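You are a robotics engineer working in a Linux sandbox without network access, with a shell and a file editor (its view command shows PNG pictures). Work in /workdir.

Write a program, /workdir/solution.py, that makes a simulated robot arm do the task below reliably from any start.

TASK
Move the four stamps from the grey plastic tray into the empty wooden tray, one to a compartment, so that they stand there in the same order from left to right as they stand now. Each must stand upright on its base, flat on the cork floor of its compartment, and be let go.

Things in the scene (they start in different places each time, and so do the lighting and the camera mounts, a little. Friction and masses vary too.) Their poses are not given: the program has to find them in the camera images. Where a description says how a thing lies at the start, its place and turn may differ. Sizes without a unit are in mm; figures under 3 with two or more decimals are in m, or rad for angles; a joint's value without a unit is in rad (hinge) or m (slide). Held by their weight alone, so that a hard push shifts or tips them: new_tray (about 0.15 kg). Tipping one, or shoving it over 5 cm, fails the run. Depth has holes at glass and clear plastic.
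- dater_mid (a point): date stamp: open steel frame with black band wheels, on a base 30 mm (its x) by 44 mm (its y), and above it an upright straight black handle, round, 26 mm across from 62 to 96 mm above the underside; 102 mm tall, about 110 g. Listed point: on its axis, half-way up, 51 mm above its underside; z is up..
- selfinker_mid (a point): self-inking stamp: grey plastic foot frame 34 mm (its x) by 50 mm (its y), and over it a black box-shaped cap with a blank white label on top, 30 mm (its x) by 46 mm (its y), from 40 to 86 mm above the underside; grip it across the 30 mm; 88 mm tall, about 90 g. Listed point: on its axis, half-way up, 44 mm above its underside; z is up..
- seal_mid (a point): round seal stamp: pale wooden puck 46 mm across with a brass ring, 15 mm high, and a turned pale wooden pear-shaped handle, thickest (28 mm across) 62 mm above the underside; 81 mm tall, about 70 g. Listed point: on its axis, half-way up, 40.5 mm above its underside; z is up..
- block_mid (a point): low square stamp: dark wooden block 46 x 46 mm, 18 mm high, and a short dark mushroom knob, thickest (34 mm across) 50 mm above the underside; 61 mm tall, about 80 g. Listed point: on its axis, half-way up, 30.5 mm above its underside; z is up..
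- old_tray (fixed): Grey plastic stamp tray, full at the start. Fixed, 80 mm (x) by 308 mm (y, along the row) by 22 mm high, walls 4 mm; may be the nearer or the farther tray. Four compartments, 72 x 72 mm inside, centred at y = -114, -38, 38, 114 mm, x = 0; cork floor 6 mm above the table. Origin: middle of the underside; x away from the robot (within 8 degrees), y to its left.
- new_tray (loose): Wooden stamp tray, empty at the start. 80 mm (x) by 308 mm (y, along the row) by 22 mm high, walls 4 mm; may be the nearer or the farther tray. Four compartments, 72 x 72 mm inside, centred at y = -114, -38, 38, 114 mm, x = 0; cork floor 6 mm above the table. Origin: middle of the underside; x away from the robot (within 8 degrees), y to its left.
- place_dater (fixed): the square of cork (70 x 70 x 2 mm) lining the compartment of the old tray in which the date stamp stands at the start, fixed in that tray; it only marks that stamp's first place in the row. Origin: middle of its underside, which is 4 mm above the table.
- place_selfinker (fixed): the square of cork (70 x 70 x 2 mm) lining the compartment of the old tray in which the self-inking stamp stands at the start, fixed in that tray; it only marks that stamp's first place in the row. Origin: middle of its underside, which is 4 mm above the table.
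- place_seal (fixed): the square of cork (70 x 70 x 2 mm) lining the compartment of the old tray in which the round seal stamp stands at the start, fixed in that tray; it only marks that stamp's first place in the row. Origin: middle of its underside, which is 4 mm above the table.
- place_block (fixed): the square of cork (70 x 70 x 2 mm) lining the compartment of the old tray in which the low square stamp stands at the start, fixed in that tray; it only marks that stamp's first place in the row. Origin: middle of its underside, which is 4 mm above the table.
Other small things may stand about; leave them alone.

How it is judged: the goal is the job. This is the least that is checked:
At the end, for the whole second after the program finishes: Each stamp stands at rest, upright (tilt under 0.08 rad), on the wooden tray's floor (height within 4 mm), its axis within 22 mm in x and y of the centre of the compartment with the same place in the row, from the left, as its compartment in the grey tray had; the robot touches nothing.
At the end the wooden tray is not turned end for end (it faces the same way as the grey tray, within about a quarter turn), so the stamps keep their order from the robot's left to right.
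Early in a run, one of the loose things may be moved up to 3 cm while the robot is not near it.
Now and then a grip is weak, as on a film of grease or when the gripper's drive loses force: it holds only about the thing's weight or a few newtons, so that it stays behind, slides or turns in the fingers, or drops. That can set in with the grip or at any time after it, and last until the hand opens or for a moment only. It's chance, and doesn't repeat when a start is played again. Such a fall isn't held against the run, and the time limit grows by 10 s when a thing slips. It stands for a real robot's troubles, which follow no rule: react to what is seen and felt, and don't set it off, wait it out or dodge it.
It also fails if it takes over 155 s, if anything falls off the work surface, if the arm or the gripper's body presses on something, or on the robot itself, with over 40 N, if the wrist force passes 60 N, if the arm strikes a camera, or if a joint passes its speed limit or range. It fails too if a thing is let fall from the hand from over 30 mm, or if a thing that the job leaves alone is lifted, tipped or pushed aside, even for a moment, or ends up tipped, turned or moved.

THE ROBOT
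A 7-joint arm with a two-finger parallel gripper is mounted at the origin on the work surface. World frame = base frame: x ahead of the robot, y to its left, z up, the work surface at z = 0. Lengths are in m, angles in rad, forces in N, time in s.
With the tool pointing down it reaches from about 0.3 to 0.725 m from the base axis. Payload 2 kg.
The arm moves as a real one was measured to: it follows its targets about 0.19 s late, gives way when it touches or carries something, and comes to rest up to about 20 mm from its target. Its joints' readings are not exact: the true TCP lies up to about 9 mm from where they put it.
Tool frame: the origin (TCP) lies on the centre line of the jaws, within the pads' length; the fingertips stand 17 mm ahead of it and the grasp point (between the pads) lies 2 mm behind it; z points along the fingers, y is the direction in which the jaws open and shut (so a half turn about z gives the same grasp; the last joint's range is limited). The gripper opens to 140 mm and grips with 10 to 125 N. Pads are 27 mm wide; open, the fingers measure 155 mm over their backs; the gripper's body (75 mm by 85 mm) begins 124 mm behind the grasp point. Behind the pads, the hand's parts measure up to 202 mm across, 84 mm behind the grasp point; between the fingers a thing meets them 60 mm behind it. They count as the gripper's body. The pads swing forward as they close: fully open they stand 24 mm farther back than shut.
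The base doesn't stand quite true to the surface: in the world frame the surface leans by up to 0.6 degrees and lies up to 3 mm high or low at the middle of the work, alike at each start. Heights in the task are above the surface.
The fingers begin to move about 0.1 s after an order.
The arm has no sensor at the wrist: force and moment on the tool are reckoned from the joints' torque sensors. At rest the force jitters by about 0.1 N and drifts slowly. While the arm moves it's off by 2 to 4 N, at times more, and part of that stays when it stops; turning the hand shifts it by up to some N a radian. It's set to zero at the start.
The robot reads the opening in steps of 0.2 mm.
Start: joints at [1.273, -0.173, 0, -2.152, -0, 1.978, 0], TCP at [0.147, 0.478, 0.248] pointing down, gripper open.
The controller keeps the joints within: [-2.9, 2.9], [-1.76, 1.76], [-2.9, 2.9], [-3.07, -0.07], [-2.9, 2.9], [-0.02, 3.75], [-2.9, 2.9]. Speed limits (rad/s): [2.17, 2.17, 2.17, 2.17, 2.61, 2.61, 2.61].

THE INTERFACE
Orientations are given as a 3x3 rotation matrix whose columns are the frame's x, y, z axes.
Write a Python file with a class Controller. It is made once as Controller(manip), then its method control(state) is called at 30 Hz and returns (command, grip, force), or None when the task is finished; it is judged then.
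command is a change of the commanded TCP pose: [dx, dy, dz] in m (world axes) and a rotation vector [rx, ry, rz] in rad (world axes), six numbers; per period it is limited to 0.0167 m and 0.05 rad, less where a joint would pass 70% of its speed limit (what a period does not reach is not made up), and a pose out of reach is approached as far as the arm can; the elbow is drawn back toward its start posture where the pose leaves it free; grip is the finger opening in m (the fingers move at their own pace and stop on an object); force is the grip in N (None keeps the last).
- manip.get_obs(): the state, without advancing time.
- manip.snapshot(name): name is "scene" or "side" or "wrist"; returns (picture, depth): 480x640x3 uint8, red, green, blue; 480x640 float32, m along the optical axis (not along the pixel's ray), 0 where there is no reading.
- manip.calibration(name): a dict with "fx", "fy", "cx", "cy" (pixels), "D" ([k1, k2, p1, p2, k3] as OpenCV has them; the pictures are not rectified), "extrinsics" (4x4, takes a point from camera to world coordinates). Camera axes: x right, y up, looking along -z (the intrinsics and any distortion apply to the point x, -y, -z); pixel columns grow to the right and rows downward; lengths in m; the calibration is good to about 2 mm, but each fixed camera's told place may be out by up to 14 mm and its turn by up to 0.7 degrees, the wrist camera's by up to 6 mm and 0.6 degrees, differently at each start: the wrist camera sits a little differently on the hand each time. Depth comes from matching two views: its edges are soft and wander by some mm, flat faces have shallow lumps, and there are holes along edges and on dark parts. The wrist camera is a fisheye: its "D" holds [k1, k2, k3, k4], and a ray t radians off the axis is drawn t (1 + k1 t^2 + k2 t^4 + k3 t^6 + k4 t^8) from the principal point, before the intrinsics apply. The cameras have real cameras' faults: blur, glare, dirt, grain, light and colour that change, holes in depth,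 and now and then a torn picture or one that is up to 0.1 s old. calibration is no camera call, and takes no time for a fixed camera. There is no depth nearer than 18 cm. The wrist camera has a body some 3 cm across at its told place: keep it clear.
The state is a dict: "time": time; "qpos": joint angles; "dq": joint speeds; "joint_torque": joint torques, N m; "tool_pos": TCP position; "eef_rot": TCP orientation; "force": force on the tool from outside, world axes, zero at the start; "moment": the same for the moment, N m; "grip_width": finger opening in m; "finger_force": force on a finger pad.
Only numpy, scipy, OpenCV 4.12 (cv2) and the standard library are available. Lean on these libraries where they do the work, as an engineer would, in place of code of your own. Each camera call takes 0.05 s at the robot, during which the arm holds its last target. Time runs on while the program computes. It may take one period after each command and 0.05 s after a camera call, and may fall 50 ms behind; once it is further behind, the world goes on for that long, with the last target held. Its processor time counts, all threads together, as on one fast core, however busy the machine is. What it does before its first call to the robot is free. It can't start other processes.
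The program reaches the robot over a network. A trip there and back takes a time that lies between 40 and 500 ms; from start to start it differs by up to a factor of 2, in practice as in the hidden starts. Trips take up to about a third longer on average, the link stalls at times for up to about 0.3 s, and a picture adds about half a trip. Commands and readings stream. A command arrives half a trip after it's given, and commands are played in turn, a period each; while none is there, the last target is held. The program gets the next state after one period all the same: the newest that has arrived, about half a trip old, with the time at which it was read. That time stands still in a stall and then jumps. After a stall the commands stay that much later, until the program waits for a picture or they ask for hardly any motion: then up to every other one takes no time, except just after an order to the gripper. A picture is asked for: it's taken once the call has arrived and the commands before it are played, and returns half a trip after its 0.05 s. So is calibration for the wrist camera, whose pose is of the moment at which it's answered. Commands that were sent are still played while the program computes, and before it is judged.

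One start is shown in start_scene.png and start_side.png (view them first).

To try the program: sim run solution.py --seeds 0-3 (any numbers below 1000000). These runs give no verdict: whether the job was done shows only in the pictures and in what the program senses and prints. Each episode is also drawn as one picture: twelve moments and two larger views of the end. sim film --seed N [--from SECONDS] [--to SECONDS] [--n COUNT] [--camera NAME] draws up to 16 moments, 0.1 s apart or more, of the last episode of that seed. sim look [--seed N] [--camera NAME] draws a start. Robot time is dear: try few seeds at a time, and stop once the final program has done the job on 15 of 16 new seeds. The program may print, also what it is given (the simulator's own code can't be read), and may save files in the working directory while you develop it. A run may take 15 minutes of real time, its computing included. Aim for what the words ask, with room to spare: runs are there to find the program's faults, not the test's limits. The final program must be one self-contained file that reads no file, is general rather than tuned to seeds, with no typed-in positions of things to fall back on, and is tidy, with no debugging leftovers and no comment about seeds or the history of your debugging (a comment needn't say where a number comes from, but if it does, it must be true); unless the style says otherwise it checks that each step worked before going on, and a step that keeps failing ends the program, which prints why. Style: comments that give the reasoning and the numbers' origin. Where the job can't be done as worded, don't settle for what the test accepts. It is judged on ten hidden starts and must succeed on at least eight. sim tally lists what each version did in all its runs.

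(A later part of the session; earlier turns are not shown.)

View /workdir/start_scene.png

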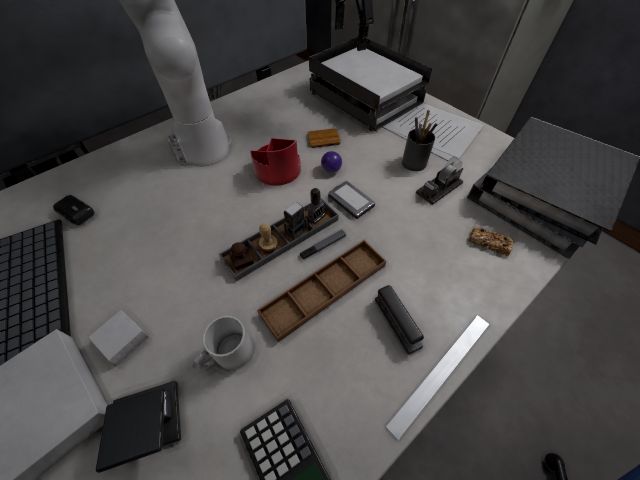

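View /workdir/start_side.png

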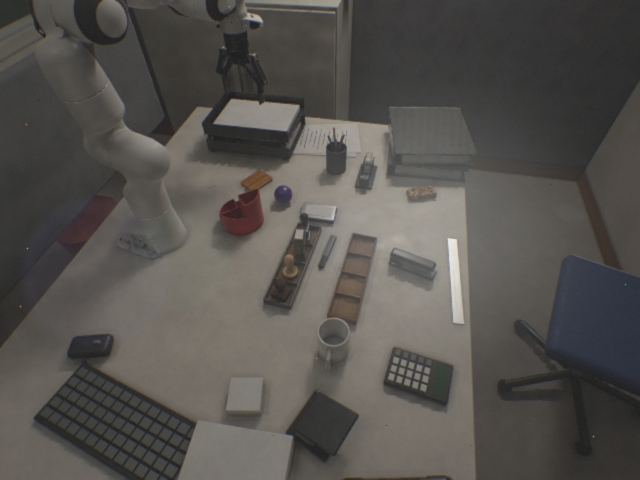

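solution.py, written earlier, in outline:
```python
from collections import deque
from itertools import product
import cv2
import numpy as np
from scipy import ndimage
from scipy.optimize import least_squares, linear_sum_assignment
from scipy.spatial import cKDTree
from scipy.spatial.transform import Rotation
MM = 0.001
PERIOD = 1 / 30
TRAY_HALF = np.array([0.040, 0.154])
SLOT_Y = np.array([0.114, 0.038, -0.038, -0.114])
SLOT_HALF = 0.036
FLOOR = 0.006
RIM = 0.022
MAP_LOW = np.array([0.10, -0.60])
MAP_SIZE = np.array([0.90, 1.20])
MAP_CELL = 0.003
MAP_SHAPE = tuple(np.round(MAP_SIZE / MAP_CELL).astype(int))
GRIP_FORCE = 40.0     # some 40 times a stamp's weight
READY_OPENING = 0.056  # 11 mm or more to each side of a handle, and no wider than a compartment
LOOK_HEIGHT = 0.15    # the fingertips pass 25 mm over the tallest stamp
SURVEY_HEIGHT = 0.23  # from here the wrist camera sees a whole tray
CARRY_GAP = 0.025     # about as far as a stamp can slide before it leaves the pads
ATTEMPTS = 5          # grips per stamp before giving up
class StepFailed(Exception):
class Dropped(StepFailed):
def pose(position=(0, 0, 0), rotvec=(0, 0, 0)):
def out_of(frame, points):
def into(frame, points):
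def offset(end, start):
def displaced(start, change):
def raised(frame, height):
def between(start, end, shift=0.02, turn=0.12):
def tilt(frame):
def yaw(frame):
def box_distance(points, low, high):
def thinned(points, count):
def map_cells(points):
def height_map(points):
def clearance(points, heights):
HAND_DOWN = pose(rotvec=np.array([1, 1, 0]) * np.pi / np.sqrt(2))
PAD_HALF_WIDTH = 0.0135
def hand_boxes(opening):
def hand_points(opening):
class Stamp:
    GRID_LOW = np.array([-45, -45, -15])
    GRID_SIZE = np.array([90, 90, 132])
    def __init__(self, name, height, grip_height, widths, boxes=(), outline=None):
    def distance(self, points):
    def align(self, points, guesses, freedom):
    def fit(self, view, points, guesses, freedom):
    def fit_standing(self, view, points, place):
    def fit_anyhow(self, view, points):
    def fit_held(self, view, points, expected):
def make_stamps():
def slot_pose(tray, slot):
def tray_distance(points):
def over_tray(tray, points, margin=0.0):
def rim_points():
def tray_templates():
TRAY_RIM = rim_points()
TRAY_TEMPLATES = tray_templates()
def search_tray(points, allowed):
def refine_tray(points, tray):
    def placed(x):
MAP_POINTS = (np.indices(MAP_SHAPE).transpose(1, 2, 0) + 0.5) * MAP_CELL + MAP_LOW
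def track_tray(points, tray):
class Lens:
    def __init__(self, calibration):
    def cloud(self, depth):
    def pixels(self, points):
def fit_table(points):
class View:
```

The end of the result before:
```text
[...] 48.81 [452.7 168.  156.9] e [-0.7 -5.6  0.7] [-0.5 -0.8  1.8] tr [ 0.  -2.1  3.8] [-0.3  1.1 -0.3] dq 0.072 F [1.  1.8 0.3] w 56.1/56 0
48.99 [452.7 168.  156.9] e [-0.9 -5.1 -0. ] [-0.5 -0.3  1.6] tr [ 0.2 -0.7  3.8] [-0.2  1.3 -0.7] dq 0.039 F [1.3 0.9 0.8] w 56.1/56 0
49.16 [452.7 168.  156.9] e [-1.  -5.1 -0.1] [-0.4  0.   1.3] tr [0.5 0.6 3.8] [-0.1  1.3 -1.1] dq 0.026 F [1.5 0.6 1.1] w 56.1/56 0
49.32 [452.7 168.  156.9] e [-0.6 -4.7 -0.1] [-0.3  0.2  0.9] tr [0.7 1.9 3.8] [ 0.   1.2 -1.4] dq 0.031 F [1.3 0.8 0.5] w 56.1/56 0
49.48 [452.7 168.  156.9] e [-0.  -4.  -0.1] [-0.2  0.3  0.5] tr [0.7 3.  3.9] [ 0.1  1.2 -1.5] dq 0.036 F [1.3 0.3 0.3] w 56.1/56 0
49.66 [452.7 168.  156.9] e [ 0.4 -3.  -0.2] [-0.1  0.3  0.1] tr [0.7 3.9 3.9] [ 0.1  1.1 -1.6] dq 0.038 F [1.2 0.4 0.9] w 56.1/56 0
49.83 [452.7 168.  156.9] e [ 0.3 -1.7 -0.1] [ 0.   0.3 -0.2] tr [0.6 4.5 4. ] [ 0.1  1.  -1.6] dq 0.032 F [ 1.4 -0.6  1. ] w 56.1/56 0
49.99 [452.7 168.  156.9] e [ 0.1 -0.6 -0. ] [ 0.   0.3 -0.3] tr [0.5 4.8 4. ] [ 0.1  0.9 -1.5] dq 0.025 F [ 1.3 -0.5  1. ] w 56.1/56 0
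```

```bash
cd /workdir/dev; cat > fr.py <<'E'
import sys; sys.path.insert(0,'..')
import pickle,glob
from solution import *
np.set_printoptions(precision=2,suppress=True,linewidth=200)
def T(o): m=pose(o['tool_pos']); m[:3,:3]=o['eef_rot']; return m
def J(K,q):
    f=K.frames(q); t=f[-1]@K.tool; a=f[:,:3,2]; return np.c_[np.cross(a,t[:3,3]-f[:,:3,3]),a].T
rows=[]
for f in sys.argv[1:]:
    L=pickle.load(open(f,'rb'))['log']; K=Kinematics(L[0][0]['qpos'],T(L[0][0]))
    S=[displaced(l[1],l[2]) for l in L]
    E=[];DQ=[];tt=[]
    for i in range(12,len(L)):
        st=L[i][0]; e=offset(S[i-11],T(st)); E.append(np.linalg.pinv(J(K,st['qpos']))@e); DQ.append(st['dq']); tt.append(st['time'])
    E=np.array(E);DQ=np.array(DQ)
    slow=abs(DQ).max(1)<.15
    for j in range(7):
        print(j+1,[ '%.1f±%.1f'%(np.median(E[m,j])*1e3,E[m,j].std()*1e3) if m.sum()>5 else '-' for m in [slow&(DQ[:,j]>a)&(DQ[:,j]<b) for a,b in((-.15,-.05),(-.05,-.02),(-.02,-.006),(.006,.02),(.02,.05),(.05,.15))]])
    im=np.full((7*200,1800,3),255,'u1')
    for j in range(7):
        im[j*200+100]=150; im[j*200+60]=220; im[j*200+140]=220
        for y,c in((E[:1800,j]*4000,(0,0,255)),(np.clip(DQ[:1800,j]*600,-30,30),(255,0,0))):
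            cv2.polylines(im,[np.c_[np.arange(len(y)),j*200+100-np.clip(y,-99,99)].astype('i4')],False,c)
    cv2.imwrite('../pics/fr.png',im)
E
python3 fr.py data/r21845998.pkl data/r21846332.pkl
```

View /workdir/pics/fr.png

```text
1 ['-0.8±0.7', '-1.9±1.5', '-1.9±0.6', '9.5±3.8', '5.5±12.9', '12.2±15.4']
2 ['-27.9±13.8', '-31.6±11.5', '-30.5±11.9', '9.8±10.8', '8.9±10.1', '5.9±6.5']
3 ['-2.6±1.4', '-4.8±3.6', '-7.1±2.8', '-1.6±1.3', '-0.9±1.8', '-3.7±0.8']
4 ['-29.2±19.2', '-23.9±9.4', '-20.1±10.4', '18.2±10.1', '19.1±12.9', '19.0±13.6']
5 ['-', '-', '-21.0±9.6', '13.2±7.2', '17.5±3.1', '-']
6 ['-32.9±9.8', '-33.6±5.0', '-33.0±11.9', '21.9±5.8', '22.1±7.0', '25.3±7.6']
7 ['-17.4±5.1', '-19.8±5.7', '-21.0±7.2', '27.6±8.5', '26.8±5.7', '27.0±26.7']
1 ['-4.8±4.2', '-5.6±4.8', '-2.5±2.3', '-0.5±1.5', '-0.3±1.7', '1.1±3.2']
2 ['-36.2±13.2', '-30.4±9.1', '-25.3±9.8', '11.4±5.5', '13.7±7.4', '12.2±8.3']
3 ['-3.3±5.2', '4.0±1.5', '2.9±1.5', '-0.5±1.9', '3.5±3.4', '-1.2±3.5']
4 ['-33.4±12.3', '-26.0±8.3', '-23.2±11.0', '20.0±7.5', '22.0±7.7', '34.3±11.7']
5 ['-', '-14.1±4.5', '-14.1±7.2', '17.3±6.3', '20.5±6.3', '-']
6 ['-31.7±5.4', '-31.4±4.3', '-30.4±16.3', '21.1±6.5', '23.1±7.6', '25.2±5.7']
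7 ['-24.2±4.7', '-32.6±6.8', '-31.6±5.9', '29.5±10.7', '25.9±7.8', '35.7±9.4']
```

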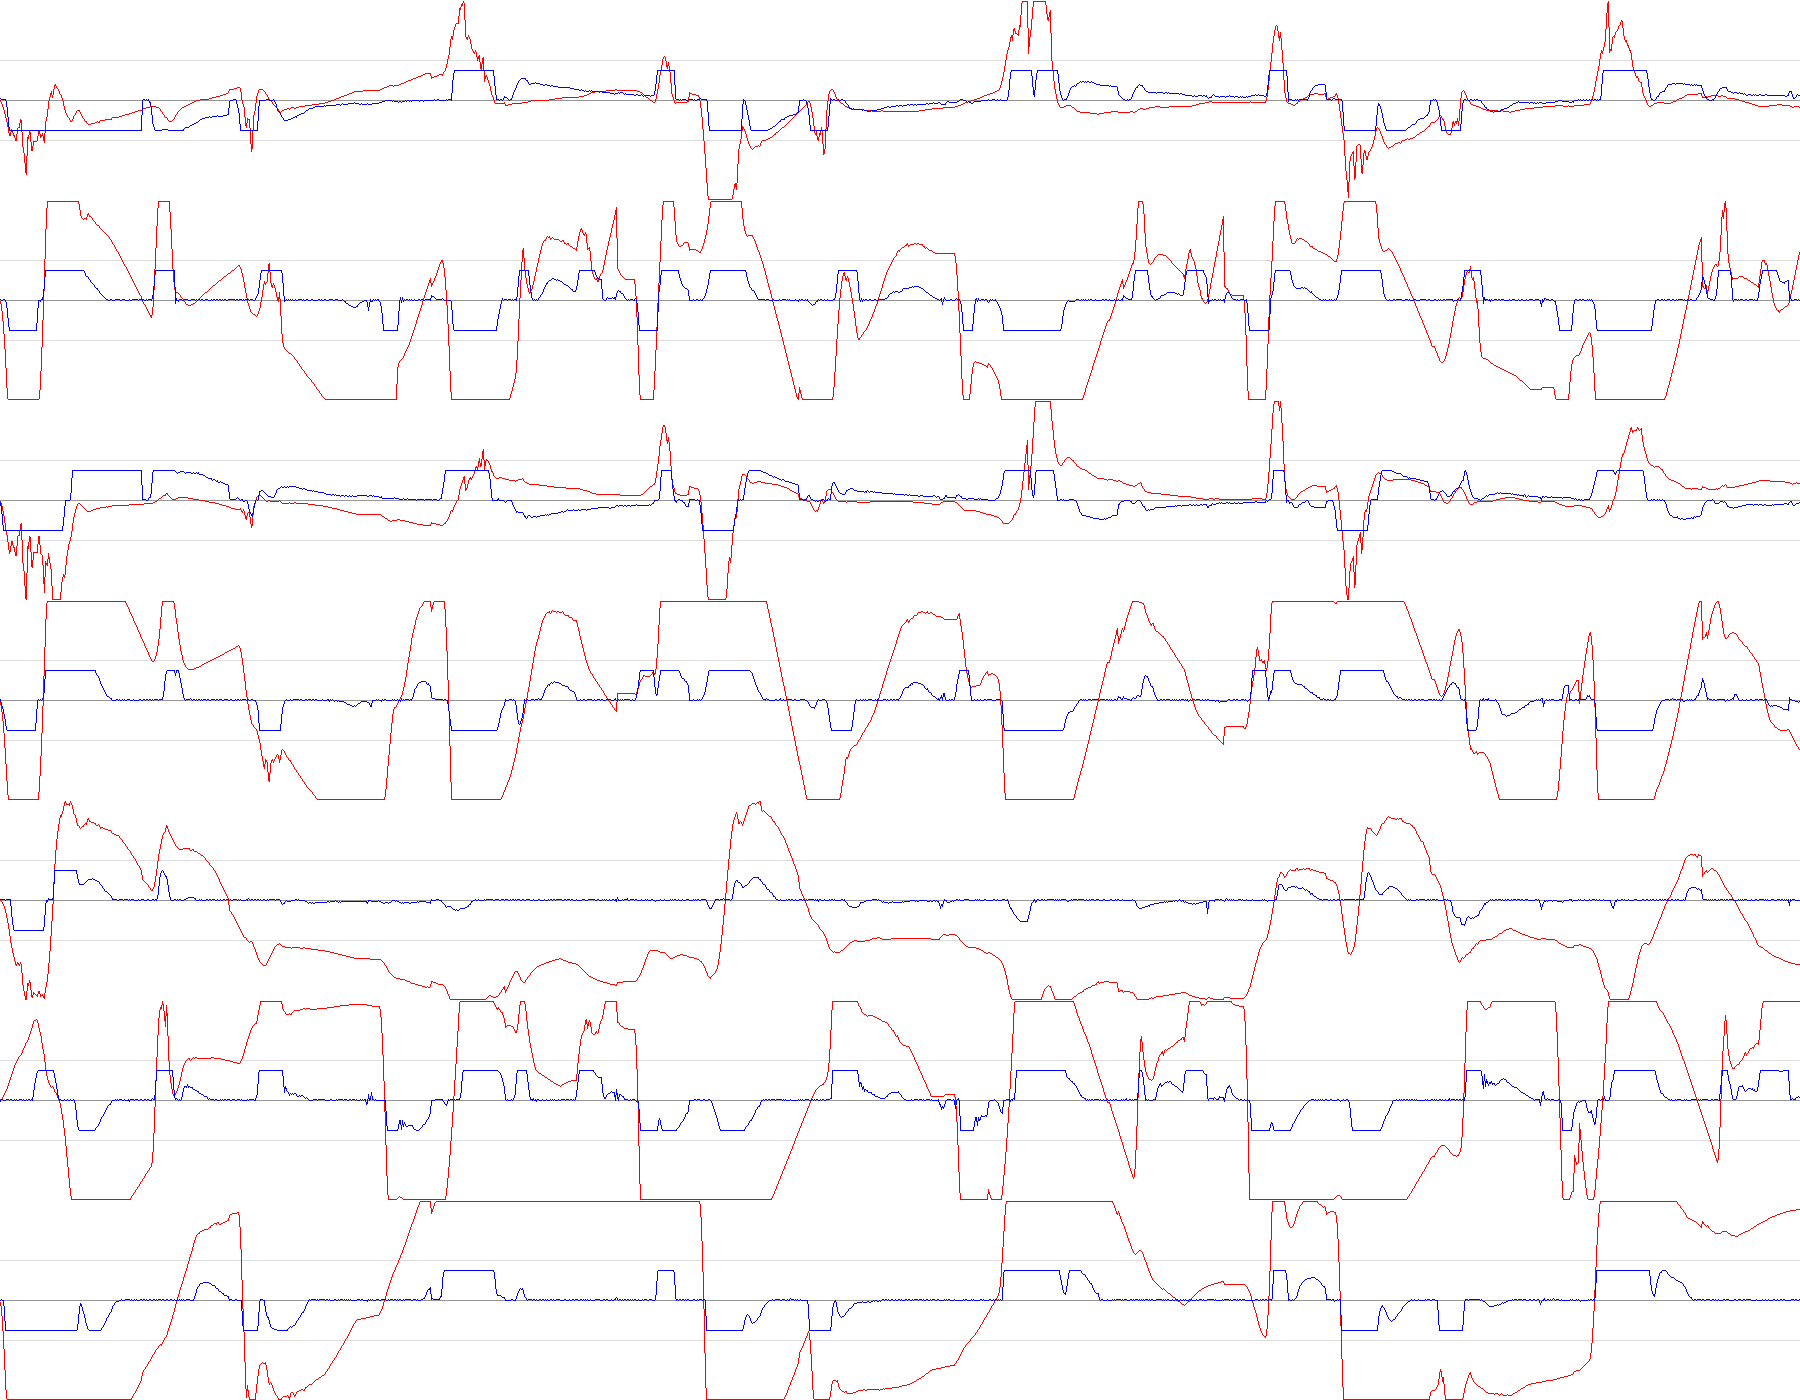

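```bash
cd /workdir/dev; cat > fr2.py <<'E'
import sys; sys.path.insert(0,'..')
import pickle,glob
from solution import *
np.set_printoptions(precision=3,suppress=True,linewidth=200)
def T(o): m=pose(o['tool_pos']); m[:3,:3]=o['eef_rot']; return m
def J(K,q,back=0):
    f=K.frames(q); t=f[-1]@K.tool@pose((0,0,-back)); a=f[:,:3,2]; return np.c_[np.cross(a,t[:3,3]-f[:,:3,3]),a].T
runs=[]
for f in glob.glob('data/r2184*'):
    L=pickle.load(open(f,'rb'))['log']; runs.append([(l[0],displaced(l[1],l[2]),l[4]) for l in L])
for f in glob.glob('data/p*_*'):
    L=pickle.load(open(f,'rb'))[0]; r=[]
    for st,p,R,g in L: m=pose(p); m[:3,:3]=R; r.append((st,m,None))
    runs.append(r)
E=[];DQ=[];JJ=[];H=[];JT=[]
for L in runs:
    K=Kinematics(L[0][0]['qpos'],T(L[0][0]))
    for i in range(20,len(L),2):
        st=L[i][0]
        if abs(st['dq']).max()>.08 or st['force'][2]>2.5 or np.linalg.norm(offset(L[i][1],L[i-18][1])[:3])>.008: continue
        j=J(K,st['qpos']); E.append(np.linalg.pinv(j)@offset(L[i-11][1],T(st))); DQ.append(st['dq']); JJ.append(J(K,st['qpos'],.227)); JT.append(j); H.append(L[i][2] is not None)
E,DQ,JJ,JT,H=map(np.array,(E,DQ,JJ,JT,H)); print(len(E))
for name,Jx in(('flange',JJ),('tcp',JT)):
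  for kx,kr in((0,0),(400,15),(750,15),(750,5),(1000,15)):
    Kq=np.array([40,30,50,25,35,25,10.])
    Kp=Jx.transpose(0,2,1)@np.diag([kx]*3+[kr]*3)@Jx+np.diag(Kq)
    tau=(Kp@E[...,None])[...,0]; out=[]
    for j in range(7):
        a=tau[(DQ[:,j]>.005)&~H,j]; b=tau[(DQ[:,j]<-.005)&~H,j]
        mad=lambda x:1.48*np.median(abs(x-np.median(x)))
        f=(np.median(a)-np.median(b))/2
        out.append('%.2f%+.2f(%.0f%%)'%(f,(np.median(a)+np.median(b))/2,50*(mad(a)+mad(b))/abs(f)))
    print(name,kx,kr,*out)
E
python3 fr2.py
```

```text
1726
flange 0 0 0.07-0.01(76%) 0.69-0.27(11%) -0.05+0.02(203%) 0.72+0.04(18%) 0.49+0.14(30%) 0.68-0.13(13%) 0.25-0.03(26%)
flange 400 15 0.21-0.01(37%) 1.15-1.33(17%) -0.17-0.01(98%) 1.02+0.80(6%) 0.66-0.03(29%) 0.80+0.15(11%) 0.58-0.02(12%)
flange 750 15 0.50-0.03(63%) 1.40-2.03(27%) -0.34-0.13(115%) 1.52+1.37(10%) 0.68-0.03(23%) 0.65+0.31(22%) 0.58-0.02(12%)
flange 750 5 0.67-0.06(61%) 1.26-1.91(39%) -0.46-0.19(91%) 1.71+1.30(13%) 0.55+0.06(26%) 0.47+0.27(32%) 0.36-0.03(17%)
flange 1000 15 0.72-0.06(66%) 1.57-2.55(37%) -0.49-0.26(104%) 1.87+1.75(14%) 0.69-0.03(23%) 0.53+0.41(42%) 0.58-0.02(12%)
tcp 0 0 0.07-0.01(76%) 0.69-0.27(11%) -0.05+0.02(203%) 0.72+0.04(18%) 0.49+0.14(30%) 0.68-0.13(13%) 0.25-0.03(26%)
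tcp 400 15 0.05+0.02(1132%) 0.85-1.40(35%) 0.10-0.10(592%) 0.76+1.11(42%) 0.94-0.01(31%) 1.03+0.37(27%) 0.58-0.02(12%)
tcp 750 15 0.18+0.16(731%) 0.77-2.25(58%) 0.22-0.24(641%) 0.96+1.91(44%) 1.15-0.02(30%) 1.11+0.79(47%) 0.58-0.02(12%)
tcp 750 5 0.25+0.23(527%) 0.58-2.18(59%) 0.18-0.20(822%) 1.14+1.85(36%) 0.99+0.02(35%) 0.93+0.77(55%) 0.36-0.03(17%)
tcp 1000 15 0.28+0.24(667%) 0.70-2.87(74%) 0.29-0.36(667%) 1.12+2.47(47%) 1.29-0.04(31%) 1.13+1.06(62%) 0.58-0.02(12%)
```

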